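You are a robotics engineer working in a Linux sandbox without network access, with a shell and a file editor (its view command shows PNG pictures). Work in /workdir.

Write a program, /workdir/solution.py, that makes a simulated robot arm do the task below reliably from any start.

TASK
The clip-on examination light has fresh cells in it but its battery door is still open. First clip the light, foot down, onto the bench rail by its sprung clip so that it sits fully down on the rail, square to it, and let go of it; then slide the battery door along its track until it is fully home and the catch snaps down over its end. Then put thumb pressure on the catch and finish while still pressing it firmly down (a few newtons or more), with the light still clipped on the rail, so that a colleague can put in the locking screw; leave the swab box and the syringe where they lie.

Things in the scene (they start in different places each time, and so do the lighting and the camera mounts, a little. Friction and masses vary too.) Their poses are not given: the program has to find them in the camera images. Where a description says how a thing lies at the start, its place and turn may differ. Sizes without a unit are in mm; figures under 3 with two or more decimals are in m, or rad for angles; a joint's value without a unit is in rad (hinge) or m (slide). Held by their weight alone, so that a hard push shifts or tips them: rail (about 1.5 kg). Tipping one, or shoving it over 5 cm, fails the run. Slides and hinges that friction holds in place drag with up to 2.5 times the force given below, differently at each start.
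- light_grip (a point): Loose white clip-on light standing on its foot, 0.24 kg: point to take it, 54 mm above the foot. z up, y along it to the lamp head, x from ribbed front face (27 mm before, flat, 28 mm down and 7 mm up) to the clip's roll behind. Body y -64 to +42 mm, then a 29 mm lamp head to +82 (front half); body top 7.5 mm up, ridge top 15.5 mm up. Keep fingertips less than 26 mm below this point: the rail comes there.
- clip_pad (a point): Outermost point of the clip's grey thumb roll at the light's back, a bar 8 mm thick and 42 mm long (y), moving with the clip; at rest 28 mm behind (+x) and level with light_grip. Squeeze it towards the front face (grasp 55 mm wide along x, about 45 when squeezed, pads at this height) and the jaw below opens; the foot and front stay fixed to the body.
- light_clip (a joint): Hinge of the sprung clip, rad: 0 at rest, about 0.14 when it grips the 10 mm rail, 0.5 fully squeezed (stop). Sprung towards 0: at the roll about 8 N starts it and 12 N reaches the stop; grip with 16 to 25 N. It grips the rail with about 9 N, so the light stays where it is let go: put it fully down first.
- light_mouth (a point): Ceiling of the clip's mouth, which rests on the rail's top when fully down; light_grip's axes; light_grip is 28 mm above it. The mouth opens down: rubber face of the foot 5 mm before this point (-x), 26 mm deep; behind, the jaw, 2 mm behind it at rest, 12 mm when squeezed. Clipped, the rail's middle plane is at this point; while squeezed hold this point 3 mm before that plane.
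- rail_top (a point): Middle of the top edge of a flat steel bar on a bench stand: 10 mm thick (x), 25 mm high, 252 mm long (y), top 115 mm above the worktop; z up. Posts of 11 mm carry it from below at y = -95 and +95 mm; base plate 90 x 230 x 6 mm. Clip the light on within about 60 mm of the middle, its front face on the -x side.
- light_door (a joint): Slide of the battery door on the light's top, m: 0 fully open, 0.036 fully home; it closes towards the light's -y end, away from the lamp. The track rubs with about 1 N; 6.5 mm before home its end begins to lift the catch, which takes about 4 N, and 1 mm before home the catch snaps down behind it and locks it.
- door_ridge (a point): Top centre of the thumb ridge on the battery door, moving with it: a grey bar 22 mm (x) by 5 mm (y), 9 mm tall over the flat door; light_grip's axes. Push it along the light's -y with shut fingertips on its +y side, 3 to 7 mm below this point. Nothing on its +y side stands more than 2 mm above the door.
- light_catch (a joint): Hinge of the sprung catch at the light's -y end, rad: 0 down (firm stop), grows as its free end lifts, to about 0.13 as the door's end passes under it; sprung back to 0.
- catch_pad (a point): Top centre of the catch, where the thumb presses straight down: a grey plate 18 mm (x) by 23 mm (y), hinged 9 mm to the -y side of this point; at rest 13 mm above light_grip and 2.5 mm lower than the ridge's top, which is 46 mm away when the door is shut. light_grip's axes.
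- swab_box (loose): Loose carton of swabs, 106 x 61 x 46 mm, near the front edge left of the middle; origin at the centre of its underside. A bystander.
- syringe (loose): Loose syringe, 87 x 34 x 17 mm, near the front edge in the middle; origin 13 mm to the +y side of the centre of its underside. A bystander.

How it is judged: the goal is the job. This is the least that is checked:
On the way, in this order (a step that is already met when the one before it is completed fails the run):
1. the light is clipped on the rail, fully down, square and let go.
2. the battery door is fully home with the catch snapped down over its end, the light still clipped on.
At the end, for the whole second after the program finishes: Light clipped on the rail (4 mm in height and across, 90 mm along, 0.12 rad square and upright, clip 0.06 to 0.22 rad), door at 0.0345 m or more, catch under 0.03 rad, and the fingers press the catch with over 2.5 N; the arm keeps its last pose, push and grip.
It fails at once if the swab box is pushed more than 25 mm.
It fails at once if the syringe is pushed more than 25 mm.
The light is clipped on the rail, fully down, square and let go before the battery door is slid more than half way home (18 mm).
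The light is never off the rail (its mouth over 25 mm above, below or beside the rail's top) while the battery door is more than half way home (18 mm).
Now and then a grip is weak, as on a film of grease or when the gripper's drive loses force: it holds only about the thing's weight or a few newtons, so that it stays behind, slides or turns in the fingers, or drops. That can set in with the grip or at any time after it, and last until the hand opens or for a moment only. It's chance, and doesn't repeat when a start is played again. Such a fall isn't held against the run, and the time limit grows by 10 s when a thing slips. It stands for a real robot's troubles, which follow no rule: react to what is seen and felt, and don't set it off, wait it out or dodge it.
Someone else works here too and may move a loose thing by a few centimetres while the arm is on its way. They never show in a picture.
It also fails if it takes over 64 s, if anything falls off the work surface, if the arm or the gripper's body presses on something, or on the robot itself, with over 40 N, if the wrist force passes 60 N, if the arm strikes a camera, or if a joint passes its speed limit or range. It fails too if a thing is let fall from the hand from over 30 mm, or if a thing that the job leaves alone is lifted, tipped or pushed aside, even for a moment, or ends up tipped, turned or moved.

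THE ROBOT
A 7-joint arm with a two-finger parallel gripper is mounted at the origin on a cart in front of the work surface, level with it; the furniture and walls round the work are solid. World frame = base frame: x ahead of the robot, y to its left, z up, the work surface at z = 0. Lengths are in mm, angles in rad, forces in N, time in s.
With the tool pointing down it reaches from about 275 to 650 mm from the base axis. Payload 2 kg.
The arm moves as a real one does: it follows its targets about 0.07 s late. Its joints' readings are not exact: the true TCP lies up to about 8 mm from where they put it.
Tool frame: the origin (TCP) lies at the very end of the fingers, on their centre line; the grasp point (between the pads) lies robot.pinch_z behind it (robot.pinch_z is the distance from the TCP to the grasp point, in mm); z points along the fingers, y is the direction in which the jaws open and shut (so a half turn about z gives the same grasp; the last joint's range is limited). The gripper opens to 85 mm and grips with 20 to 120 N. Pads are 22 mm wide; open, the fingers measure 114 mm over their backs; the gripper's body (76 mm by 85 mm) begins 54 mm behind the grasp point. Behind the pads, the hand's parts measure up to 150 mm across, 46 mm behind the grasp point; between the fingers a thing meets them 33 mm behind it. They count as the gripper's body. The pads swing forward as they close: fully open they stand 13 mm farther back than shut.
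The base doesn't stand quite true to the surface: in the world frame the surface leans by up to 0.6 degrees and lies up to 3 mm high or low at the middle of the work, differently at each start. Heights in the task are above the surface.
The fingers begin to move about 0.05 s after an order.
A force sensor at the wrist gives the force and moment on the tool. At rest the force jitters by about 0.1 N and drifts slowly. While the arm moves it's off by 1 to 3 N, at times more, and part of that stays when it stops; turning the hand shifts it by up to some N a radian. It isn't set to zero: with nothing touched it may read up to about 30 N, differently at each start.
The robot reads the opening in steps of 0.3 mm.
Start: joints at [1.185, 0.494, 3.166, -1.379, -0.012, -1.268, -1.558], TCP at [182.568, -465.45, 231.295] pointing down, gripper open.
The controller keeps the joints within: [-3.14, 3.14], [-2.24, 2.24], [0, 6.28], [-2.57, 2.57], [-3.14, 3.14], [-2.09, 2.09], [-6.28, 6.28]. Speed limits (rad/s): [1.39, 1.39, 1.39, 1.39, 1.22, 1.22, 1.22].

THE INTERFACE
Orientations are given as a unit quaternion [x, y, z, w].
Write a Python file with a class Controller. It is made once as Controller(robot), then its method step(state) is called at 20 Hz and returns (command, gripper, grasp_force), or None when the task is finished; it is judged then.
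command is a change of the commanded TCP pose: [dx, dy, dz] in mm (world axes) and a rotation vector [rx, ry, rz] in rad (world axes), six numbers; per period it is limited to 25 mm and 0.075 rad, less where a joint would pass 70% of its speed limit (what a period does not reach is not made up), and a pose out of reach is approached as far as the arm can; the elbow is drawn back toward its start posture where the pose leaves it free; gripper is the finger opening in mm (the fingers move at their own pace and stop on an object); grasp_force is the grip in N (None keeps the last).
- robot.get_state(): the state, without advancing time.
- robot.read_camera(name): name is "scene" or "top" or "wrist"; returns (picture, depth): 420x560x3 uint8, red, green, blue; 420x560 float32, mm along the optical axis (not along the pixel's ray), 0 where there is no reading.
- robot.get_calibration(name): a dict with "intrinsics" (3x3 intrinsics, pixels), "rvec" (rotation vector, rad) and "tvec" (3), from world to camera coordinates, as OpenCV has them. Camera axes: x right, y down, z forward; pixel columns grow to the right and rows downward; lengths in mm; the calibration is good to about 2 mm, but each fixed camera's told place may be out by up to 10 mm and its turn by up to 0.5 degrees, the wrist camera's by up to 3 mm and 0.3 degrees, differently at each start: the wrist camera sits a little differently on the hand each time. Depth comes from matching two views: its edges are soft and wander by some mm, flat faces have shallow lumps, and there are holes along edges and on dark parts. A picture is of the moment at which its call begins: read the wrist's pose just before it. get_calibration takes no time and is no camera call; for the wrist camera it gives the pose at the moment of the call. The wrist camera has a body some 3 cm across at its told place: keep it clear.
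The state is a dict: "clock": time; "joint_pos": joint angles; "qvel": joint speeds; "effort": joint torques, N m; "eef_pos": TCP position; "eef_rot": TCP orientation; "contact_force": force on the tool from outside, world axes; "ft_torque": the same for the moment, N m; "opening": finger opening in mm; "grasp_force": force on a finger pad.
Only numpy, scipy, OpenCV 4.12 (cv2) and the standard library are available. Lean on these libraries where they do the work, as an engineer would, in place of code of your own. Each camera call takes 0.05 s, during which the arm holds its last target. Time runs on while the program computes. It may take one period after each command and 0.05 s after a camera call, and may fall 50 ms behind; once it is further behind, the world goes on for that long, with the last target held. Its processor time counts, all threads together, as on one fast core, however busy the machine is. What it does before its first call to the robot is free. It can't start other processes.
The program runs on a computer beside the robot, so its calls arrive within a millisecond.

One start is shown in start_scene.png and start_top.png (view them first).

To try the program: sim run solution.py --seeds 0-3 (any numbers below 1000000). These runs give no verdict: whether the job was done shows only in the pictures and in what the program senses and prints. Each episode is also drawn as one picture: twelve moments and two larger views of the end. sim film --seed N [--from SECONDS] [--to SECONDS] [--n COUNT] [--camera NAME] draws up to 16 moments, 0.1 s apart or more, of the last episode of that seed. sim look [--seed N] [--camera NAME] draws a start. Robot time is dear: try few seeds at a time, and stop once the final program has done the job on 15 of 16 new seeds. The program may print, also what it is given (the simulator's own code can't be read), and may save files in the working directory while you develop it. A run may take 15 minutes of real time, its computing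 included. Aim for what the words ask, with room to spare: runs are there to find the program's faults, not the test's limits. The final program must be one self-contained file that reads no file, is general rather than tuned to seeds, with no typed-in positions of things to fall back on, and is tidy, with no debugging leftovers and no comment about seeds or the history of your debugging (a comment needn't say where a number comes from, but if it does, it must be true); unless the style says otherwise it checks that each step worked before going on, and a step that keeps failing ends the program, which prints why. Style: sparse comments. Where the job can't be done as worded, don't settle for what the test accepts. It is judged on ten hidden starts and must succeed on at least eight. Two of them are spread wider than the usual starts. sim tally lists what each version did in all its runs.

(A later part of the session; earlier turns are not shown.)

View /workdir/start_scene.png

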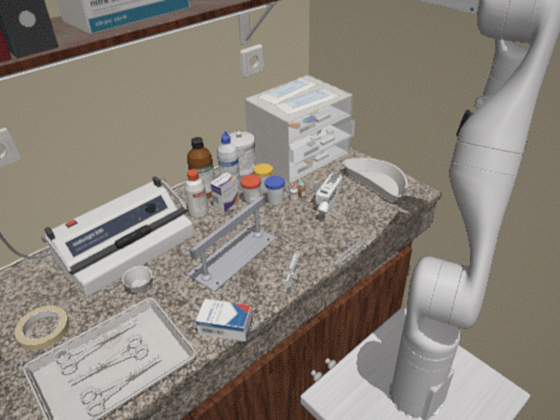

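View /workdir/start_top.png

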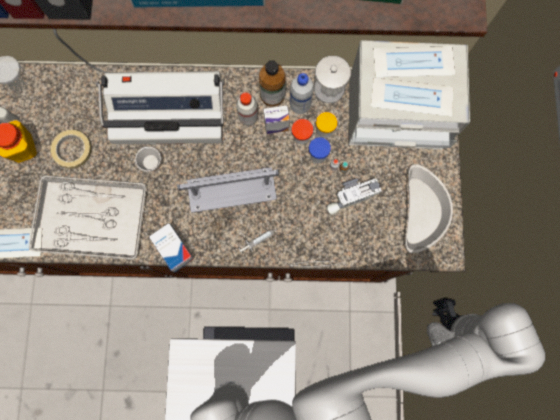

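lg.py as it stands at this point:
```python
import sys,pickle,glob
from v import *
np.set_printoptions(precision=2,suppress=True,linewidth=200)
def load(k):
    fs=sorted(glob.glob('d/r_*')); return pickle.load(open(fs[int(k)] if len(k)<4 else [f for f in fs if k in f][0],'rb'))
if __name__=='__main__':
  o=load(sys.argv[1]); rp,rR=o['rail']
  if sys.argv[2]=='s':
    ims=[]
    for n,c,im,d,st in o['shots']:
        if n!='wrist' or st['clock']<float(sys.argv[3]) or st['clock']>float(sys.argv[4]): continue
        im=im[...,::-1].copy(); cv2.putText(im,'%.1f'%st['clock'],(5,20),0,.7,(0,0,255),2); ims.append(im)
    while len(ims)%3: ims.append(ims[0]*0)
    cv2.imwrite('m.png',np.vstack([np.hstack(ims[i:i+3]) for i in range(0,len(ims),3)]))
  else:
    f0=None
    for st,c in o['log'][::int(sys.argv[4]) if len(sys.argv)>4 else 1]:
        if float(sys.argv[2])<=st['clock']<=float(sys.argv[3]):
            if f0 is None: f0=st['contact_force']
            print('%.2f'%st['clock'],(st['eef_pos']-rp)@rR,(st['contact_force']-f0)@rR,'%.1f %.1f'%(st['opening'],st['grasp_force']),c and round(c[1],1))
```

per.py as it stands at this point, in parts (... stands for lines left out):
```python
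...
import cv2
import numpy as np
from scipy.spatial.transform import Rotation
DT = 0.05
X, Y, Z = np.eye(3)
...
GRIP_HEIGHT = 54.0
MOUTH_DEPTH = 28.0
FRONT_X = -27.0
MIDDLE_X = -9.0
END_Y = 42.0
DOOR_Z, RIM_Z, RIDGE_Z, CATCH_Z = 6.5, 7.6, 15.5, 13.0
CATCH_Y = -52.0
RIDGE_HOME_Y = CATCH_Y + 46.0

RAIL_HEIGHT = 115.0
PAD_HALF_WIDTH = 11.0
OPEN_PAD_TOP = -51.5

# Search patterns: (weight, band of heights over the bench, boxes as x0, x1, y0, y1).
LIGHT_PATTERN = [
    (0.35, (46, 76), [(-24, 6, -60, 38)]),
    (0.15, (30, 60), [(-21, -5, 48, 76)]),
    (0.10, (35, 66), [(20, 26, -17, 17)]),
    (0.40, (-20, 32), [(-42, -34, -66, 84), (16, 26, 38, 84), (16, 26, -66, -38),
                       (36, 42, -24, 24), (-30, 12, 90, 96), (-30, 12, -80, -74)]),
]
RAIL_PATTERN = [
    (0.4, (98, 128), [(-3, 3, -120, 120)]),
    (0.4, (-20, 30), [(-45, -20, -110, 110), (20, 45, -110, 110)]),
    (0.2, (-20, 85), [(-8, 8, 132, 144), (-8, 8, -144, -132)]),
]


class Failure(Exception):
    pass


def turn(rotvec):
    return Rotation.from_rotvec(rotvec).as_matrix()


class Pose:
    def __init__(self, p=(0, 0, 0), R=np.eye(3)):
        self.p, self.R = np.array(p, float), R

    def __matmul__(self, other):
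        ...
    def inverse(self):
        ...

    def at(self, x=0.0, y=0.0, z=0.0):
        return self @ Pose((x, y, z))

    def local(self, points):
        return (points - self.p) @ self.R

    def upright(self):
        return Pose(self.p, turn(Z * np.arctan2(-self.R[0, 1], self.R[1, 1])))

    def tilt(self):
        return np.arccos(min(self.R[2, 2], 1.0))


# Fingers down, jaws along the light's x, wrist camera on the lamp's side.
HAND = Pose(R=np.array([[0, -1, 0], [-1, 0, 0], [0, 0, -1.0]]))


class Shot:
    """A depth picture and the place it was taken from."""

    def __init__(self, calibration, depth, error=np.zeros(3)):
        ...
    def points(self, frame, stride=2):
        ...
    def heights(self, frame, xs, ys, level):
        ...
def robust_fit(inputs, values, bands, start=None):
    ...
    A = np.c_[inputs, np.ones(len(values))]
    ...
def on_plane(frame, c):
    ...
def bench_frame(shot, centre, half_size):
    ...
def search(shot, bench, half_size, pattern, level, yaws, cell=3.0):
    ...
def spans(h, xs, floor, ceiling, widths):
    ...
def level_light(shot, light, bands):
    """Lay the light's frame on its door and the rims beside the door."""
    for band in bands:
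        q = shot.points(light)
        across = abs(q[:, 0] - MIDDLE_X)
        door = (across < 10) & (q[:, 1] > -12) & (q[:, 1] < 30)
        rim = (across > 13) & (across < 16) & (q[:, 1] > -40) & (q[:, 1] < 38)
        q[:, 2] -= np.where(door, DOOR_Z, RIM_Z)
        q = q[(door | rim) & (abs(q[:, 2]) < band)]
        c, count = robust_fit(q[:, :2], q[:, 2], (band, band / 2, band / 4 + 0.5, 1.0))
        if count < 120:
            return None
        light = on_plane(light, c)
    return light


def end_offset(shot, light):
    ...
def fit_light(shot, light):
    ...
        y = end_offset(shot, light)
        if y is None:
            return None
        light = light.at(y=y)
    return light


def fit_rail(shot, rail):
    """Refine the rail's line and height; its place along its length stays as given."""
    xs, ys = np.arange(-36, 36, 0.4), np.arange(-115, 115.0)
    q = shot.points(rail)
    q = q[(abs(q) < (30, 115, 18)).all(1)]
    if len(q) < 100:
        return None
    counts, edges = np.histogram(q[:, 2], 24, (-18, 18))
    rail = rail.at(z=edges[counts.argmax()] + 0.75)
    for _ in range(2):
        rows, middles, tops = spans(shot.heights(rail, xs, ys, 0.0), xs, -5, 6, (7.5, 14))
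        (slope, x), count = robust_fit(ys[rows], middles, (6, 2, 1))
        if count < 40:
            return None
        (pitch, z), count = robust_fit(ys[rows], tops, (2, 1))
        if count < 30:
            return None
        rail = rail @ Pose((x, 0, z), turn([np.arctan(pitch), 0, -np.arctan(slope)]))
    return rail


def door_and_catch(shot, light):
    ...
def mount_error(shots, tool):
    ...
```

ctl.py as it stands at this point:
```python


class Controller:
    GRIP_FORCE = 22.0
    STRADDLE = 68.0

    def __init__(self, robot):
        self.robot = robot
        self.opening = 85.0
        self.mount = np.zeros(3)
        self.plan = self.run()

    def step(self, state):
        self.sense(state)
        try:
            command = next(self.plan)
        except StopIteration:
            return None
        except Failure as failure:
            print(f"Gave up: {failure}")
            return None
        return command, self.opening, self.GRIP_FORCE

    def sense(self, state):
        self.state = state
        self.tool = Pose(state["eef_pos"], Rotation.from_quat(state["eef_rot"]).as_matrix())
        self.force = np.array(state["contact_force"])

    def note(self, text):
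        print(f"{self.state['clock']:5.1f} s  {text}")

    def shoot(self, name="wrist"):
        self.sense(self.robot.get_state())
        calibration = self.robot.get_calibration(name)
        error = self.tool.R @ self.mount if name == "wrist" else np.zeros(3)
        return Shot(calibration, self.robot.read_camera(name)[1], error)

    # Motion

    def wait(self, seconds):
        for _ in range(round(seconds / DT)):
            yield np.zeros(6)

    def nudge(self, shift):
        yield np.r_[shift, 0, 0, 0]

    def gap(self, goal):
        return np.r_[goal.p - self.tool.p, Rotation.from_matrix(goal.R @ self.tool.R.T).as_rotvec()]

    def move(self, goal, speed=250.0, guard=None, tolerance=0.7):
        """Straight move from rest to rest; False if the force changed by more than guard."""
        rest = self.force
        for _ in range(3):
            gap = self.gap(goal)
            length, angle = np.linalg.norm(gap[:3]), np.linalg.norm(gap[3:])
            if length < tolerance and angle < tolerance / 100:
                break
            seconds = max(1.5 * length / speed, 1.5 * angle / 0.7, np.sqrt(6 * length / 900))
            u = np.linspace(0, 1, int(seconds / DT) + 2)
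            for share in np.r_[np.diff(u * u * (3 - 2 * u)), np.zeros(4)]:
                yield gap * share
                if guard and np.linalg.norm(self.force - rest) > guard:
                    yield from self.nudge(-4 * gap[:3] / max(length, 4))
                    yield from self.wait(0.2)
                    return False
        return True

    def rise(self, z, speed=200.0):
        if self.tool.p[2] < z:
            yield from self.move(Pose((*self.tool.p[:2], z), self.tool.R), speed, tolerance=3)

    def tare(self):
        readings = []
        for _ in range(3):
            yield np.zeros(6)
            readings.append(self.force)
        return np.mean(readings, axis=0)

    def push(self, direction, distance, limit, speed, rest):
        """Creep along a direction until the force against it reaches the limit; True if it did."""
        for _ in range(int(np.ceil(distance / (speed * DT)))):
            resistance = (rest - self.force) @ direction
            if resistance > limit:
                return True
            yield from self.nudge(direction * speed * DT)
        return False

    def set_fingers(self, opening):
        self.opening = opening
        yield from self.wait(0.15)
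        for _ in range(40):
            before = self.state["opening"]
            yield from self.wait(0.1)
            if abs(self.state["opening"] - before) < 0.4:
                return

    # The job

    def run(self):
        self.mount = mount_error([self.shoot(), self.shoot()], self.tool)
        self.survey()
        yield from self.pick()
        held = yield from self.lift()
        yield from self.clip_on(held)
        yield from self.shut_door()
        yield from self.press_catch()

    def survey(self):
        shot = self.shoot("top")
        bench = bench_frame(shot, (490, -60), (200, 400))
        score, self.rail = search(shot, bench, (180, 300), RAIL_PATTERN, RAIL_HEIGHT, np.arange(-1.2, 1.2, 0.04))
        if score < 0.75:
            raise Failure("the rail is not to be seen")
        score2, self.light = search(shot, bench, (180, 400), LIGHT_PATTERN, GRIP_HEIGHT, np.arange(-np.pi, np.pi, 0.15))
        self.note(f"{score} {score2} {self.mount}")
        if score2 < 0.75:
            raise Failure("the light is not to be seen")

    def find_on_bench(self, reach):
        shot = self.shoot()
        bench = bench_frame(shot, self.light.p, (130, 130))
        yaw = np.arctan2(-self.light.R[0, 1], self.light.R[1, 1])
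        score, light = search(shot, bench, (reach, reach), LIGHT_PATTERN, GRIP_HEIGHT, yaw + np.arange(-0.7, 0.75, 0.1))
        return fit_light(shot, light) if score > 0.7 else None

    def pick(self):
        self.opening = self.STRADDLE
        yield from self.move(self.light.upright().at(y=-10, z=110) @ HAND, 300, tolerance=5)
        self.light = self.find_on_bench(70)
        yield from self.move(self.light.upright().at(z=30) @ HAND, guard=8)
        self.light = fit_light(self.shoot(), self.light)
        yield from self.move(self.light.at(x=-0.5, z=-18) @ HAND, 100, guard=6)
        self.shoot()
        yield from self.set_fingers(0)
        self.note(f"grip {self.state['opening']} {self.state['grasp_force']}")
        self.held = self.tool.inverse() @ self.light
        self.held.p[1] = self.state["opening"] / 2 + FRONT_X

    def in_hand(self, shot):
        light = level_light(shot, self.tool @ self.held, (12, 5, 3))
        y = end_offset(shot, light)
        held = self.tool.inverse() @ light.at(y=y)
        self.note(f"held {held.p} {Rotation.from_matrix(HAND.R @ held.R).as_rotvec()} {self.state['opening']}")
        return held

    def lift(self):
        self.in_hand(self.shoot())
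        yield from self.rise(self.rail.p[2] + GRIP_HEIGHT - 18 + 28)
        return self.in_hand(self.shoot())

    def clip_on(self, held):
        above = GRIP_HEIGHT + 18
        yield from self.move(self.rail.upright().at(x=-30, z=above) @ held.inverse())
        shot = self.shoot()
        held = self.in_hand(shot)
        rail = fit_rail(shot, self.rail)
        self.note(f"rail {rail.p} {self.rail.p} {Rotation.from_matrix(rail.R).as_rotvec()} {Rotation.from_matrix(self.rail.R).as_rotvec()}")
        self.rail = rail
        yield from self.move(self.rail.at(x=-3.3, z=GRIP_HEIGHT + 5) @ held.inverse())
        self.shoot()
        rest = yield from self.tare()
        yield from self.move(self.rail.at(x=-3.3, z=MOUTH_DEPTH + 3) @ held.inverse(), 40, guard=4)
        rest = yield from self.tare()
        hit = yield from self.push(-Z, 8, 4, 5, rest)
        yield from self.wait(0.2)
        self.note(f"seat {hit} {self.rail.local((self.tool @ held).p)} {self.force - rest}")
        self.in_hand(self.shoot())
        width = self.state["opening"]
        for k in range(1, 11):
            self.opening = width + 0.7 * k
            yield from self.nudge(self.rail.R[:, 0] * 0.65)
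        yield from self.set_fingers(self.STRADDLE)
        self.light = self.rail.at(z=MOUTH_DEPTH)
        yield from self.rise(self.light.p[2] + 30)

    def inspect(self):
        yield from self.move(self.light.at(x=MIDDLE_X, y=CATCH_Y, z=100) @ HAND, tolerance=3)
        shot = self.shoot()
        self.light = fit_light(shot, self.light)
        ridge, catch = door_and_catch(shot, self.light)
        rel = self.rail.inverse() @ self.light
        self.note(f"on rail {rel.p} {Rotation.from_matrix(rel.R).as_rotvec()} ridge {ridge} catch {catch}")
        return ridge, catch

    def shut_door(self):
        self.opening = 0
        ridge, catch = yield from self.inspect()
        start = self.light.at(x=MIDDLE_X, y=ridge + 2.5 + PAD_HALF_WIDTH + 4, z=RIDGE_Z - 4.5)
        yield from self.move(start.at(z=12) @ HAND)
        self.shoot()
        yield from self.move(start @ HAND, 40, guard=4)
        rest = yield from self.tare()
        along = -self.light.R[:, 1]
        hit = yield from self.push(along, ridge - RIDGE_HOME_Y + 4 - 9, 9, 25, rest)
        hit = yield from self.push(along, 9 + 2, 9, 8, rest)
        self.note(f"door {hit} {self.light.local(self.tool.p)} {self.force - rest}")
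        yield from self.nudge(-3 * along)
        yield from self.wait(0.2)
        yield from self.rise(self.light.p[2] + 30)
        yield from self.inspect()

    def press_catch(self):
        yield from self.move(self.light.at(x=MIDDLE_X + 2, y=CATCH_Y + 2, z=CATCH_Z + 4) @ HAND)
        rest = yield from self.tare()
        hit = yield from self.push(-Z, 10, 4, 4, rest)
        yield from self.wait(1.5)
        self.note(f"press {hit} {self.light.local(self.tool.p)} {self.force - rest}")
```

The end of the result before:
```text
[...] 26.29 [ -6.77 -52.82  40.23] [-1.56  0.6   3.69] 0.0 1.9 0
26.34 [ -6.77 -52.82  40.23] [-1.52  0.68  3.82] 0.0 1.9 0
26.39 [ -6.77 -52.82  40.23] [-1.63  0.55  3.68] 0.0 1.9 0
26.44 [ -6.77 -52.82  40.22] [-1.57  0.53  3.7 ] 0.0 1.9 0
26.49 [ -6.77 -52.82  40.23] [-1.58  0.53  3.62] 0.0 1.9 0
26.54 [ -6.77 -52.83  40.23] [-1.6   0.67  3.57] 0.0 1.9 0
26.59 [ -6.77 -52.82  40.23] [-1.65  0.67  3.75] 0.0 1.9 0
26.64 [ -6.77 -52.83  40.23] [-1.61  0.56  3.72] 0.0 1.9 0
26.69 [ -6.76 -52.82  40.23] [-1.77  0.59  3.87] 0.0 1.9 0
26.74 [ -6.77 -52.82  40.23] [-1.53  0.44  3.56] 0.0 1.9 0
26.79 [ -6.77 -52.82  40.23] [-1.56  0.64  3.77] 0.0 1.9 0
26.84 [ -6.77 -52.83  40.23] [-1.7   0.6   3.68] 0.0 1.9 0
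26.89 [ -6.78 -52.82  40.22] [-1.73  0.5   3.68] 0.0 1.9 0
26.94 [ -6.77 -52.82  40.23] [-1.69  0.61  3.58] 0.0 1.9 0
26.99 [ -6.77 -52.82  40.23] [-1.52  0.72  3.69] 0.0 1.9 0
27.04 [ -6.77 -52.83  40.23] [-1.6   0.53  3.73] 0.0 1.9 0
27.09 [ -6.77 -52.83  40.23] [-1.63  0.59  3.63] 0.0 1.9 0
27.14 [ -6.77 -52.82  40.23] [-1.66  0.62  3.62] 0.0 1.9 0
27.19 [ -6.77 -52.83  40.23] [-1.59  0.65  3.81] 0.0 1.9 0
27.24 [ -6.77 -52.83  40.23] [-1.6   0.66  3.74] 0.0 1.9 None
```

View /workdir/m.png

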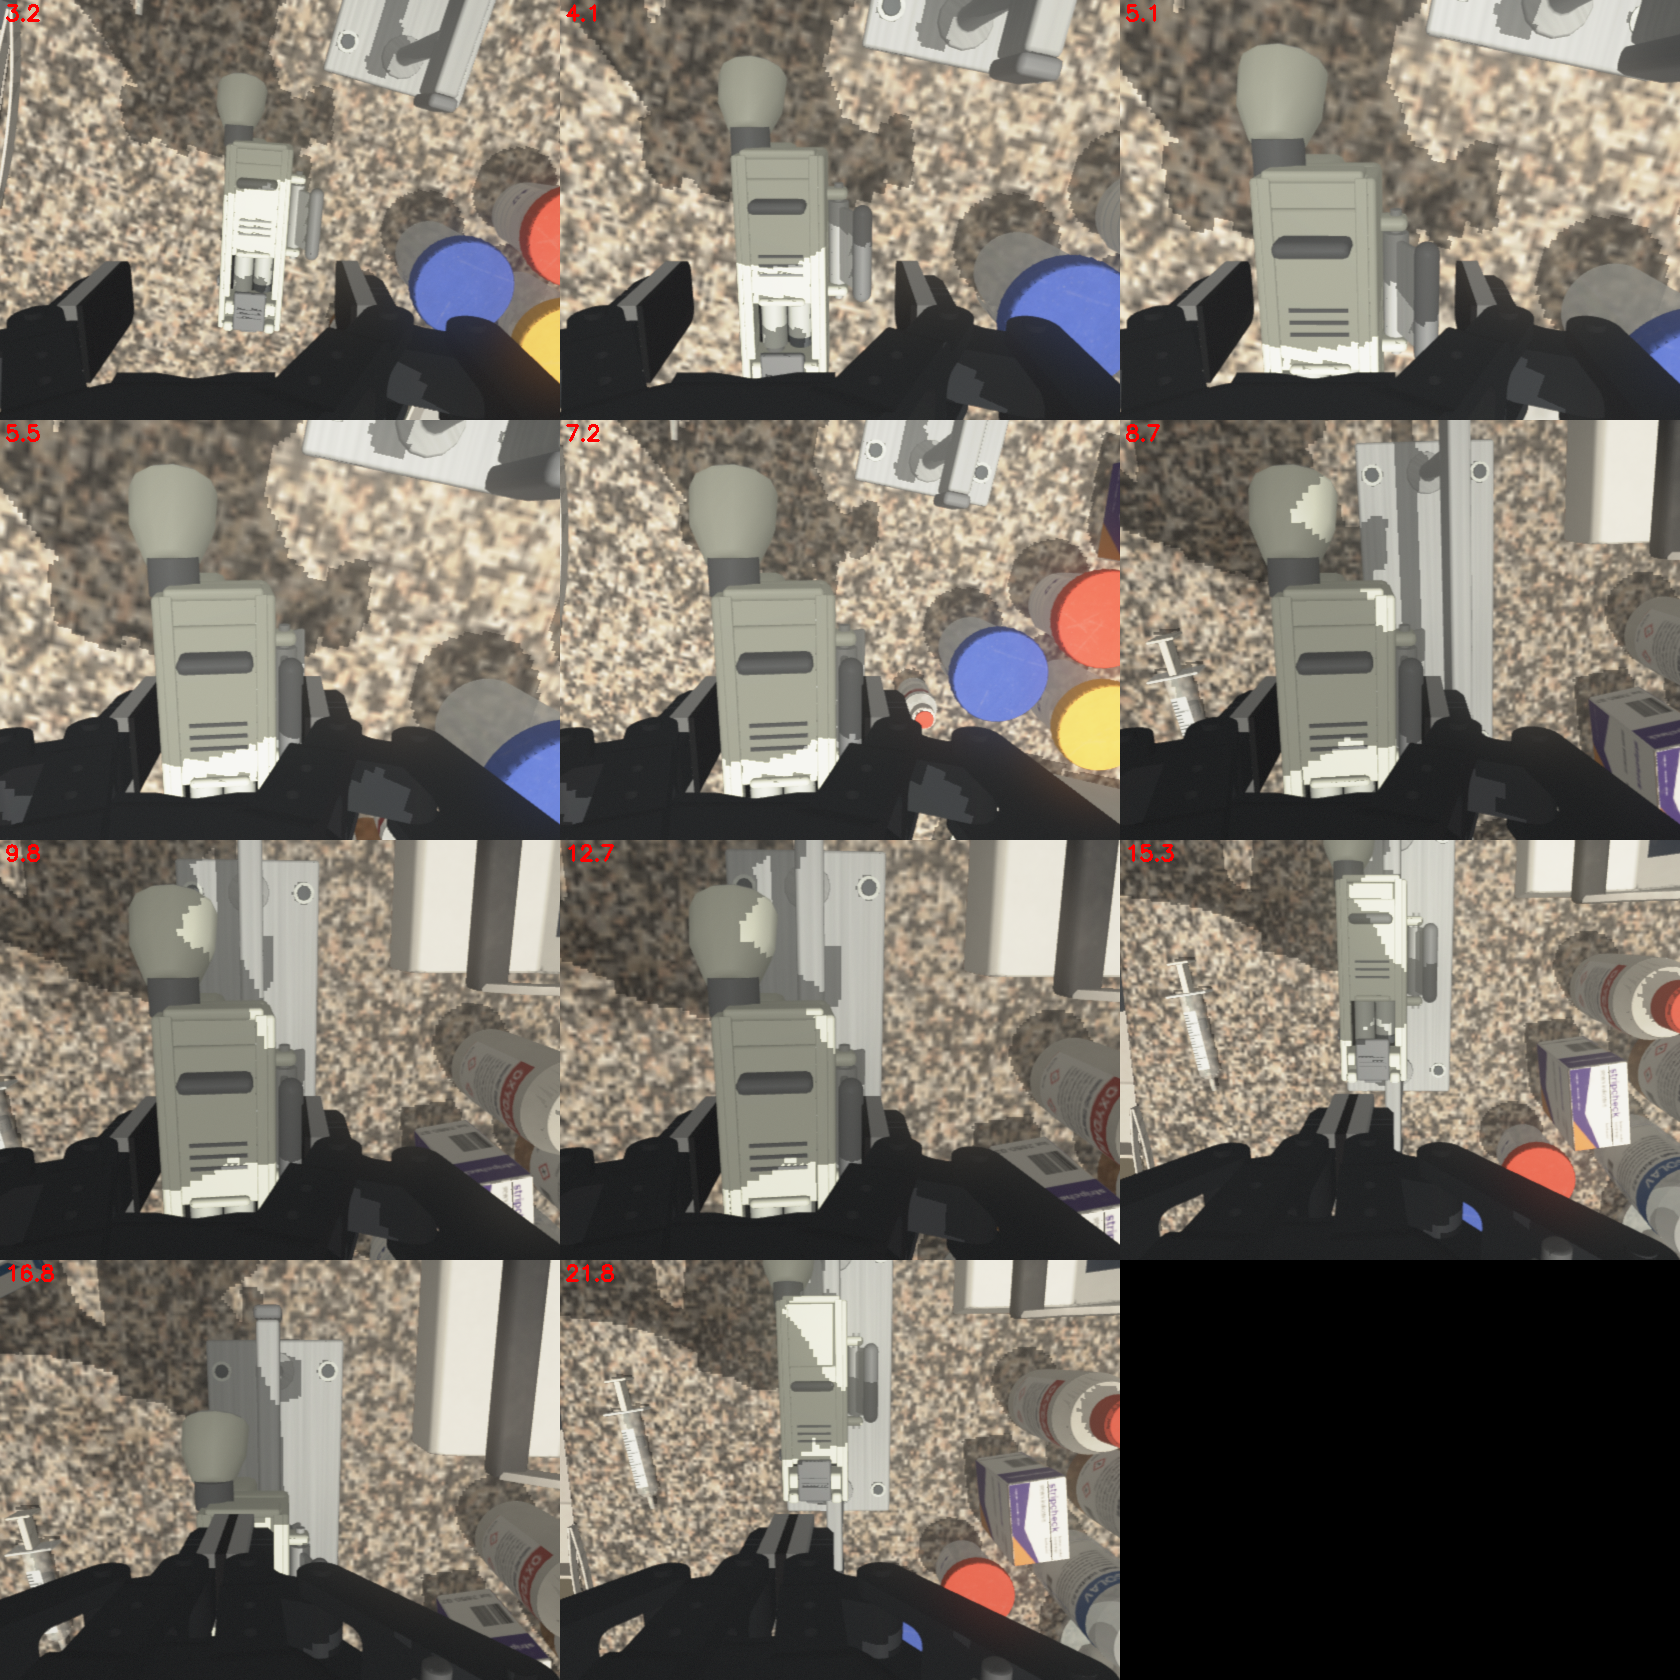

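```bash
cd /workdir; sed -i 's/(q\[:, 1\] > -12) & (q\[:, 1\] < 30)/(q[:, 1] > -12) \& (q[:, 1] < 3)/' per.py; cat > t3.py <<'E'
from per import *
from lg import load
import sys
o=load(sys.argv[1]); rail=Pose(*o['rail'])
ims=[]
def plot(q,a,b,x0,x1,y0,y1,s=6):
    I=np.zeros(((y1-y0)*s,(x1-x0)*s,3),'u1'); I[::10*s,:,1]=100; I[:,::10*s,1]=100
    q=q[(q[:,a]>x0)&(q[:,a]<x1)&(q[:,b]>y0)&(q[:,b]<y1)]
    I[((y1-q[:,b])*s).astype(int),((q[:,a]-x0)*s).astype(int)]=255; return I
side=[]
for n,c,im,d,st in o['shots']:
    tool=Pose(st['eef_pos'],Rotation.from_quat(st['eef_rot']).as_matrix()); sh=Shot(c,d,tool.R@o['mount'])
    if n!='wrist': continue
    if 5<st['clock']<8:
        q=sh.points(tool@HAND,1); ims.append(plot(q[(q[:,1]>-15)&(q[:,1]<15)],0,2,-50,50,-10,70,5))
    if st['opening']<1 and tool.p[2]>220:
        l=fit_light(sh,rail.at(z=28)); r=rail.inverse()@l; print(r.p,Rotation.from_matrix(r.R).as_rotvec(),door_and_catch(sh,l))
        q=sh.points(l,1); side.append(plot(q[abs(q[:,0]+9)<7],1,2,-80,45,-10,20,12))
cv2.imwrite('m.png',np.vstack([np.hstack(ims[:3])]+side))
E
python3 t3.py -1
```

View /workdir/m.png

```text
[-0.16 -2.4  28.11] [ 0.   -0.01 -0.  ] (np.float64(21.479898780556454), np.float64(12.879075833379233))
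[ 0.07 -5.2  28.24] [ 0.01 -0.01 -0.  ] (np.float64(-1.474758887379604), np.float64(13.570158985595285))
```

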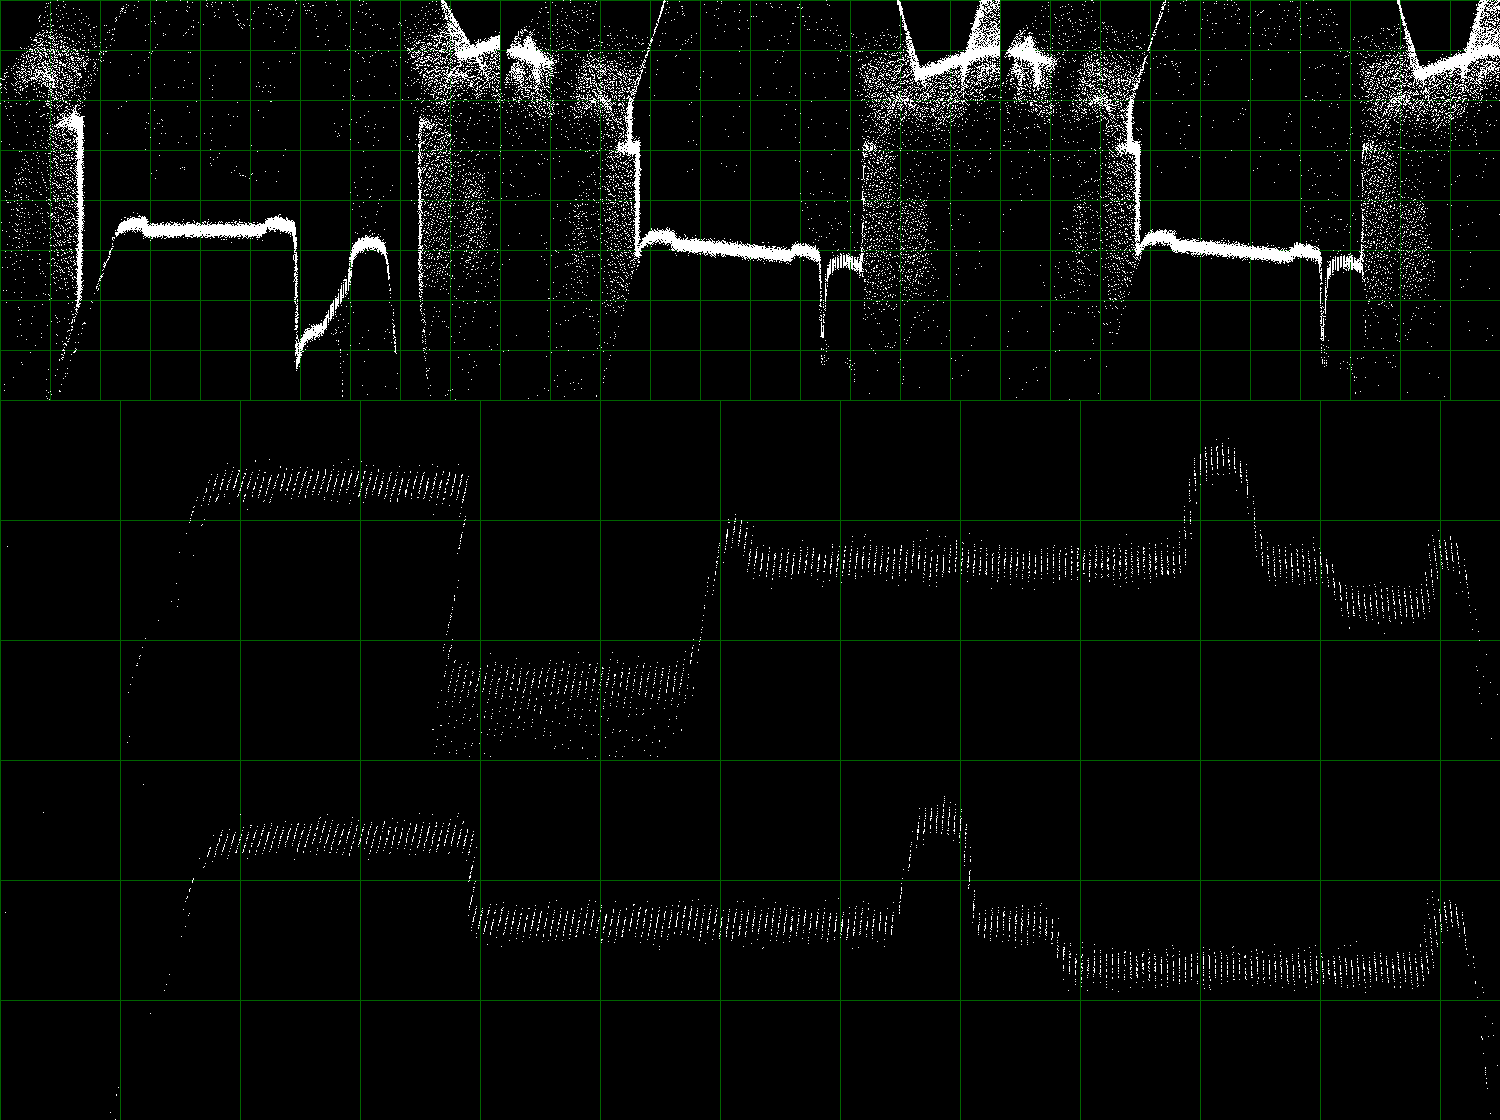

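```bash
cd /workdir; cat > t4.py <<'E'
from per import *
from lg import load
import sys
o=load(sys.argv[1]); rail=Pose(*o['rail'])
ims=[]
for n,c,im,d,st in o['shots']:
    tool=Pose(st['eef_pos'],Rotation.from_quat(st['eef_rot']).as_matrix()); sh=Shot(c,d,tool.R@o['mount'])
    if n=='wrist' and st['opening']<1 and tool.p[2]>200:
        camera=rail.inverse()@sh.camera
        gx,gy=np.meshgrid(np.arange(-60,70,.25),np.arange(60,-150,-.25))
        cc=camera.local(np.dstack([gx,gy,gx*0-109])); uv=(cc[...,:2]/cc[...,2:]*np.diag(sh.K)[:2]+sh.K[:2,2]).astype('f4')
        I=cv2.remap(im[...,::-1].copy(),uv,None,1); I[::40,:,1]=255; ims.append(I)
cv2.imwrite('m.png',np.hstack(ims))
E
python3 t4.py -1
```

View /workdir/m.png

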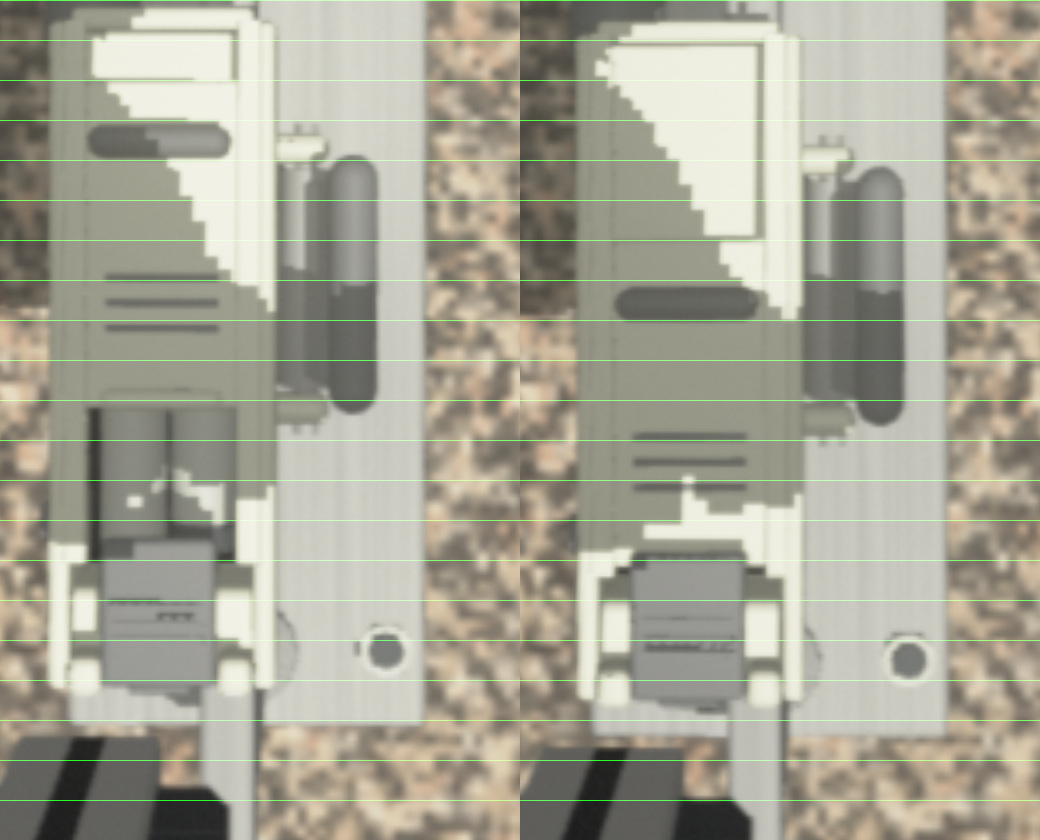

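```bash
cd /workdir; python3 - <<'E'
s=open('per.py').read()
s=s.replace('''class Failure(Exception):
    pass
''','''class Failure(Exception):
    """The job cannot go on."""


class Mishap(Exception):
    """A step went wrong and can be tried again."""
''')
s=s.replace('''    def tilt(self):
        return np.arccos(min(self.R[2, 2], 1.0))
''','''    def tilt(self):
        return np.arccos(np.clip(self.R[2, 2], -1, 1))

    def near(self, other, distance, angle):
        return (np.linalg.norm(self.p - other.p) < distance
                and Rotation.from_matrix(self.R.T @ other.R).magnitude() < angle)
''')
s=s.replace('''def fit_rail(''','''def fit_between_pads(shot, light):
    """Like fit_light, with only the lamp's half in view: the heading stays as given."""
    xs, ys = MIDDLE_X + np.arange(-30, 30, 0.4), np.arange(24, 37, 0.5)
    for pitch in (0, 0.3, -0.3, 0.6, -0.6):
        fit = level_light(shot, light @ Pose(R=turn(X * pitch)), (14, 6))
        y = fit and end_offset(shot, fit)
        if y is None:
            continue
        fit = fit.at(y=y)
        _, middles, _ = spans(shot.heights(fit, xs, ys, RIM_Z), xs, RIM_Z - 2.5, RIDGE_Z + 4, (31, 39))
        if len(middles) >= 6:
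            fit = level_light(shot, fit.at(x=np.median(middles) - MIDDLE_X), (3,))
            if fit:
                return fit
    return None


def fit_rail(''')
s=s.replace('''RIDGE_HOME_Y = CATCH_Y + 46.0
''','''RIDGE_HOME_Y = CATCH_Y + 46.0
RIDGE_HALF_WIDTH = 2.5
WIDTH_FREE, WIDTH_CLIPPED, WIDTH_SQUEEZED = 55.0, 52.0, 45.0
''')
open('per.py','w').write(s)
E
cat > ctl.py <<'E'


class Controller:
    GRIP_FORCE = 22.0
    STRADDLE = 66.0
    GRASP_DEPTH = 21.0
    JAW_PLAY = 3.3
    THUMB_FORCE = 6.0

    def __init__(self, robot):
        self.robot = robot
        self.opening = 85.0
        self.mount = np.zeros(3)
        self.held = None
        self.plan = self.run()

    def step(self, state):
        self.sense(state)
        try:
            command = next(self.plan)
        except StopIteration:
            return None
        except Failure as failure:
            self.note(f"giving up: {failure}")
            return None
        return command, self.opening, self.GRIP_FORCE

    def sense(self, state):
        self.state = state
        self.tool = Pose(state["eef_pos"], Rotation.from_quat(state["eef_rot"]).as_matrix())
        self.force = np.array(state["contact_force"])

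    def note(self, text):
        print(f"{self.state['clock']:5.1f} s  {text}")

    def shoot(self, name="wrist"):
        self.sense(self.robot.get_state())
        calibration = self.robot.get_calibration(name)
        error = self.tool.R @ self.mount if name == "wrist" else np.zeros(3)
        return Shot(calibration, self.robot.read_camera(name)[1], error)

    # Motion

    def wait(self, seconds):
        for _ in range(round(seconds / DT)):
            yield np.zeros(6)

    def nudge(self, shift):
        yield np.r_[shift, 0, 0, 0]

    def move(self, goal, speed=250.0, guard=None, tolerance=0.7):
        """Straight move from rest to rest; stops and returns False if the force changes by the guard."""
        rest = self.force
        for _ in range(3):
            gap = np.r_[goal.p - self.tool.p, Rotation.from_matrix(goal.R @ self.tool.R.T).as_rotvec()]
            length, angle = np.linalg.norm(gap[:3]), np.linalg.norm(gap[3:])
            if length < tolerance and angle < tolerance / 100:
                break
            seconds = max(1.5 * length / speed, 1.5 * angle / 0.8, np.sqrt(6 * length / 900))
            u = np.linspace(0, 1, int(seconds / DT) + 2)
            for share in np.r_[np.diff(u * u * (3 - 2 * u)), np.zeros(4)]:
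                yield gap * share
                if guard and np.linalg.norm(self.force - rest) > guard:
                    yield from self.nudge(-3 * gap[:3] / max(length, 3))
                    yield from self.wait(0.2)
                    return False
        return True

    def rise(self, z, speed=200.0):
        if self.tool.p[2] < z:
            yield from self.move(Pose((*self.tool.p[:2], z), self.tool.R), speed, tolerance=3)

    def tare(self):
        readings = []
        for _ in range(3):
            yield np.zeros(6)
            readings.append(self.force)
        return np.mean(readings, axis=0)

    def comply(self, rest, down, free_axes, feed=0.0):
        """One period of force control: bear down, and give way along the free axes."""
        force = self.force - rest
        shift = feed + Z * np.clip(0.09 * (force[2] - down), -0.5, 0.8)
        for axis in free_axes:
            shift = shift + axis * np.clip(0.09 * force @ axis, -0.5, 0.5)
        yield from self.nudge(shift)

    def bear_down(self, rest, down, free_axes, floor):
        """Lower the hand until it presses with the given force; False if it gets to the floor first."""
        for _ in range(120):
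            if (self.force - rest)[2] > 0.9 * down:
                return True
            if self.tool.p[2] < floor:
                break
            yield from self.comply(rest, down, free_axes)
        return False

    def set_fingers(self, opening):
        self.opening = opening
        yield from self.wait(0.1)
        for _ in range(40):
            before = self.state["opening"]
            yield from self.wait(0.1)
            if abs(self.state["opening"] - before) < 0.4:
                return

    # The job

    def run(self):
        self.mount = mount_error([self.shoot(), self.shoot()], self.tool)
        self.home = self.tool
        shot = self.shoot("top")
        self.rail = self.spot(shot, "rail", RAIL_PATTERN, RAIL_HEIGHT, np.arange(-1.3, 1.3, 0.04))
        self.light = self.spot(shot, "light", LIGHT_PATTERN, GRIP_HEIGHT, np.arange(-np.pi, np.pi, 0.15))
        yield from self.keep_trying(self.mount_light, 5)
        yield from self.keep_trying(self.shut_door, 4)
        yield from self.keep_trying(self.press_catch, 3)
        self.note("done: light on the rail, door home, catch pressed")

    def keep_trying(self, task, tries):
        for attempt in range(tries):
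            try:
                return (yield from task(attempt))
            except Mishap as mishap:
                self.note(reason := mishap.args[0])
                yield from self.back_off()
        raise Failure(f"{task.__name__} failed {tries} times; last, {reason}")

    def back_off(self):
        if self.held:
            yield from self.put_back()
        yield from self.rise(self.rail.p[2] + 60)

    def spot(self, shot, name, pattern, level, yaws):
        bench = bench_frame(shot, (480, -60), (200, 400))
        score, pose = search(shot, bench, (180, 400), pattern, level, yaws)
        self.note(f"DBG {name} {score:.2f} {pose.p}")
        if score < 0.75:
            raise Failure(f"the {name} is not to be seen standing on the bench")
        return pose

    def mount_light(self, attempt):
        self.opening = self.STRADDLE
        if self.light.p[2] < self.rail.p[2]:
            yield from self.find_on_bench()
            self.stand = self.light.upright()
            yield from self.grasp(WIDTH_FREE)
            yield from self.lift()
        else:
            yield from self.grasp(WIDTH_CLIPPED)
            yield from self.rise(self.tool.p[2] + 40, 60)
        yield from self.lower_onto_rail()
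        yield from self.let_go()
        yield from self.inspect()
        self.note("light clipped on")

    def find_on_bench(self):
        for _ in range(4):
            hover = self.light.upright().at(y=-10, z=115) @ HAND
            yield from self.move(hover, 300, tolerance=5)
            shot = self.shoot()
            bench = bench_frame(shot, self.light.p, (130, 130))
            light = None
            for span in (0.5, np.pi):
                yaws = self.light.yaw() + np.arange(-span, span, 0.12)
                score, match = search(shot, bench, (80, 80), LIGHT_PATTERN, GRIP_HEIGHT, yaws)
                light = fit_light(shot, match) if score > 0.7 else None
                if light:
                    break
            if light is None:
                yield from self.rise(self.home.p[2])
                yield from self.move(self.home, 300, tolerance=20)
                self.light = self.spot(self.shoot("top"), "light", LIGHT_PATTERN, GRIP_HEIGHT,
                                       np.arange(-np.pi, np.pi, 0.15))
                continue
            self.note(f"DBG bench {score:.2f} {light.p} {light.p - self.light.p} {light.yaw():.2f}")
            settled, self.light = light.near(self.light, 15, 0.2), light
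            if settled:
                return
        raise Mishap("no clear view of the light")

    def grasp(self, width):
        middle = FRONT_X + width / 2
        if not (yield from self.move(self.light.at(x=middle, z=28) @ HAND, guard=10, tolerance=2)):
            raise Mishap("touched something above the light")
        light = fit_light(self.shoot(), self.light)
        if light is None or not light.near(self.light, 8, 0.15):
            raise Mishap("the light has moved")
        self.light = light
        if not (yield from self.move(light.at(x=middle, z=-self.GRASP_DEPTH) @ HAND, 90, guard=7)):
            raise Mishap("touched something beside the light")
        light = fit_between_pads(self.shoot(), light)
        if light is None or not light.near(self.light, 5, 0.15):
            raise Mishap("the light is not between the fingers")

        # The front pad stands still while the other takes the roll, which rises as it swings in.
        yield from self.set_fingers(width + 1)
        travel = width - WIDTH_SQUEEZED
        for share in np.arange(1, 9) / 8:
            self.opening = width - travel * share
            yield from self.nudge(light.R @ (-0.5, 0, 0.35) * travel / 8)
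        yield from self.set_fingers(0)
        self.held = self.tool.inverse() @ light
        self.check_grip(self.shoot(), 8, 0.25)

    def check_grip(self, shot, distance=4.0, angle=0.15):
        """Measure how the light sits in the hand; a shift beyond the given bounds is a slip."""
        before = self.held
        light = fit_between_pads(shot, self.tool @ before)
        if light is None:
            raise Mishap("the light has slipped out of view")
        self.held = self.tool.inverse() @ light
        self.note(f"DBG held {self.held.p} {Rotation.from_matrix(HAND.R @ self.held.R).as_rotvec()} {self.state['opening']:.1f} {self.state['grasp_force']:.1f}")
        if abs(self.state["opening"] - WIDTH_SQUEEZED) > 2.5:
            raise Mishap("the clip is not squeezed open")
        if not self.held.near(before, distance, angle):
            raise Mishap("the light has slipped in the fingers")

    def carry(self, light, speed=250.0, guard=None, tolerance=0.7):
        return (yield from self.move(light @ self.held.inverse(), speed, guard, tolerance))

    def lift(self):
        yield from self.rise(self.tool.p[2] + 10, 60)
        self.check_grip(self.shoot())
        clear = Pose((*self.stand.p[:2], self.rail.p[2] + GRIP_HEIGHT + 25), self.stand.R)
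        yield from self.carry(clear, tolerance=5)
        self.check_grip(self.shoot())

    def put_back(self):
        """Stand the light where it was taken from, if it is still in the hand, and open."""
        if self.state["opening"] > 20:
            if np.linalg.norm((self.tool.p - self.stand.p)[:2]) > 25:
                yield from self.rise(self.rail.p[2] + GRIP_HEIGHT + 15, 120)
                height = (self.tool @ self.held).p[2] - self.stand.p[2]
                yield from self.carry(self.stand.at(z=height), tolerance=5)
            if (self.tool @ self.held).p[2] > self.stand.p[2] + 25:
                yield from self.carry(self.stand.at(z=20), 150, guard=8, tolerance=5)
                light = fit_between_pads(self.shoot(), self.tool @ self.held)
                self.held = self.tool.inverse() @ light if light else self.held
            if (self.tool @ self.held).p[2] > self.stand.p[2] + 3:
                yield from self.carry(self.stand.at(z=3), 40, guard=5, tolerance=2)
            rest = yield from self.tare()
            yield from self.bear_down(rest, 4, (), self.tool.p[2] - 8)
            for opening in np.linspace(self.state["opening"], WIDTH_FREE + 1, 8):
                self.opening = opening
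                yield from self.wait(DT)
        self.held, self.light = None, self.stand
        yield from self.set_fingers(self.STRADDLE)

    def lower_onto_rail(self):
        # From beside the rail the camera sees a good length of it past the light.
        yield from self.carry(self.rail.upright().at(x=-30, z=GRIP_HEIGHT + 22), tolerance=3)
        shot = self.shoot()
        self.check_grip(shot, 8, 0.3)
        rail = fit_rail(shot, self.rail) or fit_rail(self.shoot(), self.rail)
        if rail is None:
            raise Mishap("no clear view of the rail")
        self.note(f"DBG rail {rail.p - self.rail.p} {rail.yaw() - self.rail.yaw():.3f}")
        self.rail = rail
        for _ in range(3):
            above = rail.at(x=-self.JAW_PLAY, z=GRIP_HEIGHT + 5)
            yield from self.carry(above)
            self.check_grip(self.shoot(), 8, 0.3)
            if (self.tool @ self.held).near(above, 1.5, 0.03):
                break
        seat = rail.at(x=-self.JAW_PLAY, z=MOUTH_DEPTH)
        if not (yield from self.carry(seat.at(z=2.5), 40, guard=4.5)):
            raise Mishap("the light caught on the rail")
        self.rest = yield from self.tare()
        seated = yield from self.bear_down(self.rest, 5, [rail.R[:, 0]], self.tool.p[2] - 10)
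        self.note(f"DBG seat {seated} {rail.local((self.tool @ self.held).p)} {(self.force - self.rest) @ rail.R}")

    def let_go(self):
        # The hand follows the closing jaw so that the rail isn't dragged.
        across, width = self.rail.R[:, 0], self.state["opening"]
        for share in np.arange(1, 13) / 12:
            self.opening = width + (WIDTH_CLIPPED + 1 - width) * share
            yield from self.comply(self.rest, 5, [across], across * 0.5)
        yield from self.set_fingers(self.STRADDLE)
        self.held, self.light = None, self.rail.at(z=MOUTH_DEPTH)
        yield from self.rise(self.light.p[2] + 30)

    def inspect(self):
        """Look from above that the light sits on the rail, and at its door and catch."""
        yield from self.move(self.light.upright().at(x=MIDDLE_X, y=CATCH_Y, z=100) @ HAND, tolerance=3)
        for _ in range(3):
            shot = self.shoot()
            light = fit_light(shot, self.light)
            if light:
                self.light = light
                self.ridge, self.catch = door_and_catch(shot, light)
                if self.ridge is not None and self.catch is not None:
                    break
        else:
            raise Mishap("no clear view of the light on the rail")
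        seat = self.rail.inverse() @ light
        self.note(f"DBG on rail {seat.p} {Rotation.from_matrix(seat.R).as_rotvec()} ridge {self.ridge:.2f} catch {self.catch:.2f}")
        if abs(seat.p[2] - MOUTH_DEPTH) > 2 or seat.tilt() > 0.06:
            raise Mishap("the light is not fully down on the rail")

    def shut_door(self, attempt):
        self.opening = 0
        if attempt:
            yield from self.inspect()
        light = self.light
        across, along = light.R[:, 0], -light.R[:, 1]

        def fingertips(ridge, z):
            return light.at(MIDDLE_X + 1.5, ridge + RIDGE_HALF_WIDTH + PAD_HALF_WIDTH, z) @ HAND

        yield from self.move(fingertips(self.ridge + 3, RIDGE_Z + 8), tolerance=1.5)
        yield from self.set_fingers(0)
        if not (yield from self.move(fingertips(self.ridge + 3, RIDGE_Z - 4.5), 40, guard=5)):
            raise Mishap("the fingertips landed on the light")
        if self.ridge > RIDGE_HOME_Y + 9:
            yield from self.move(fingertips(RIDGE_HOME_Y + 9, RIDGE_Z - 4.5), 35, guard=6, tolerance=2)
            yield from self.nudge(-1.5 * along)
            yield from self.wait(0.15)

        # Lifting the catch takes more than the stand's friction holds, so bear down on the door meanwhile.
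        down = 16 + 4 * attempt
        rest = yield from self.tare()
        if not (yield from self.bear_down(rest, down, [across], light.at(z=DOOR_Z - 4).p[2])):
            raise Mishap("the door gives way under the fingertips")
        end = fingertips(RIDGE_HOME_Y - 2.5, 0).p
        for _ in range(80):
            if (end - self.tool.p) @ along < 0 or (rest - self.force) @ along > 10 + attempt:
                break
            yield from self.comply(rest, down, [across], 0.45 * along)
        self.note(f"DBG door {light.local(self.tool.p)} {(self.force - rest) @ light.R}")
        for load in np.r_[np.full(6, down), np.linspace(down, -4, 8), np.full(3, -4)]:
            yield from self.comply(rest, load, [across, along])
        yield from self.move(Pose(self.tool.p + 20 * Z - 3 * along, self.tool.R), tolerance=3)

        yield from self.inspect()
        if self.ridge > RIDGE_HOME_Y + 1.5 or self.catch > CATCH_Z + 0.7:
            raise Mishap("the door is not home under the catch")
        self.note("door shut")

    def press_catch(self, attempt):
        if attempt:
            yield from self.inspect()
        pad = self.light.at(x=MIDDLE_X + 2, y=CATCH_Y + 2, z=CATCH_Z)
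        if not (yield from self.move(pad.at(z=3) @ HAND, 150, guard=10)):
            raise Mishap("touched something above the catch")
        rest = yield from self.tare()
        axes = self.light.R.T[:2]
        if (yield from self.bear_down(rest, self.THUMB_FORCE, axes, pad.p[2] - 3.5)):
            for _ in range(10):
                yield from self.comply(rest, self.THUMB_FORCE, axes)
            yield from self.wait(0.5)
        self.note(f"DBG press {pad.local(self.tool.p)} {(self.force - rest) @ pad.R} {self.state['grasp_force']:.1f}")
        if (self.force - rest)[2] < 0.7 * self.THUMB_FORCE or abs(self.tool.p[2] - pad.p[2]) > 3.5:
            raise Mishap("the catch does not take the thumb's pressure")
E
python3 - <<'E'
s=open('/workdir/per.py').read()
s=s.replace('''    def upright(self):
        return Pose(self.p, turn(Z * np.arctan2(-self.R[0, 1], self.R[1, 1])))
''','''    def yaw(self):
        return np.arctan2(-self.R[0, 1], self.R[1, 1])

    def upright(self):
        return Pose(self.p, turn(Z * self.yaw()))
''')
open('/workdir/per.py','w').write(s)
E
cat per.py ctl.py dbg.py > dev.py; sim run dev.py --seeds 1-2
```

```text
seed 1: ran (32.07 s, 0.72 s of it while the program computed)
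  peaks (forces smoothed over 0.04 s; joint_speed as a share of its limit): {'wrist_N': 18.44, 'joint_speed': 0.58}
  printed:
    d/r_1799214071859.pkl
      0.1 s  DBG rail 0.91 [564.977   8.272 112.039]
      0.1 s  DBG light 0.96 [ 519.454 -198.339   50.113]
      3.3 s  DBG bench 0.98 [ 534.123 -208.737   59.708] [ 14.669 -10.398   9.595] 0.23
      3.9 s  DBG bench 0.97 [ 533.943 -208.851   59.508] [-0.18  -0.114 -0.2  ] 0.23
      7.0 s  DBG held [ -0.518  -5.043 -15.673] [-0.     0.098 -0.   ] 45.4 22.7
      7.6 s  DBG held [ -0.718  -5.036 -15.602] [ 0.003  0.1   -0.   ] 45.4 22.6
      8.8 s  DBG held [ -0.917  -5.239 -15.627] [-0.002  0.099 -0.   ] 45.4 22.6
     10.4 s  DBG held [ -0.717  -5.041 -15.66 ] [ 0.     0.098 -0.   ] 45.4 22.6
     10.4 s  DBG rail [15.063  0.248  8.135] 0.020
     11.5 s  DBG held [ -0.517  -4.937 -15.623] [ 0.001  0.097 -0.   ] 45.4 22.6
     14.1 s  DBG seat True [-3.017  0.005 27.709] [-0.509  0.182  4.572]
     16.8 s  DBG on rail [-0.143 -1.6   27.985] [ 0.    -0.012 -0.001] ridge 20.62 catch 12.90
     16.8 s  light clipped on
     24.2 s  DBG door [-7.756  4.662  4.58 ] [-0.123  7.896 15.896]
     27.0 s  DBG on rail [-0.122 -4.4   28.003] [ 0.002 -0.014  0.002] ridge -7.07 catch 13.00
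     27.0 s  door shut
     30.8 s  DBG press [-0.064  0.078 -1.262] [-0.322  0.034  5.703] 2.8
     30.8 s  done: light on the rail, door home, catch pressed
seed 2: ran (32.42 s, 0.72 s of it while the program computed)
  peaks (forces smoothed over 0.04 s; joint_speed as a share of its limit): {'wrist_N': 18.27, 'joint_speed': 0.7}; upsets: ['light was moved 19 mm at 2.6 s']
  printed:
    d/r_1799214071837.pkl
      0.1 s  DBG rail 0.87 [512.697  67.835 124.891]
      0.1 s  DBG light 0.93 [ 497.861 -252.534   60.622]
      3.7 s  DBG bench 0.96 [ 520.238 -264.487   58.296] [ 22.377 -11.953  -2.326] -0.35
      4.4 s  DBG bench 0.97 [ 520.114 -264.76    58.069] [-0.124 -0.273 -0.226] -0.34
      7.5 s  DBG held [ -0.011  -5.042 -15.813] [ 0.002  0.099 -0.   ] 45.4 22.4
      8.0 s  DBG held [ -0.211  -4.84  -15.806] [ 0.002  0.1   -0.   ] 45.4 22.4
      9.3 s  DBG held [ -0.011  -5.039 -15.783] [ 0.003  0.1   -0.   ] 45.4 22.5
     11.6 s  DBG held [ -0.211  -5.044 -15.83 ] [ 0.002  0.102 -0.   ] 45.4 22.5
     11.6 s  DBG rail [-0.399  0.147 -3.725] 0.027
     12.4 s  DBG held [ -0.011  -4.841 -15.814] [ 0.003  0.101 -0.   ] 45.4 22.5
     14.8 s  DBG seat True [-3.155  0.25  27.893] [-0.655 -0.431  4.612]
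     17.5 s  DBG on rail [ 0.516 -2.    28.105] [ 0.002 -0.018  0.002] ridge 25.73 catch 13.12
     17.5 s  light clipped on
     25.0 s  DBG door [-7.872  4.76   4.765] [ 0.033  8.833 15.786]
     27.4 s  DBG on rail [ 0.618 -4.    28.112] [-0.004 -0.015  0.006] ridge -6.86 catch 12.81
     27.4 s  door shut
     31.1 s  DBG press [-0.054 -0.14  -1.251] [-0.191 -0.11   5.69 ] 2.9
     31.1 s  done: light on the rail, door home, catch pressed
seed 1 drawn, picture: /workdir/pics/film_8_1.png
seed 2 drawn, picture: /workdir/pics/film_8_2.png
2 run
```

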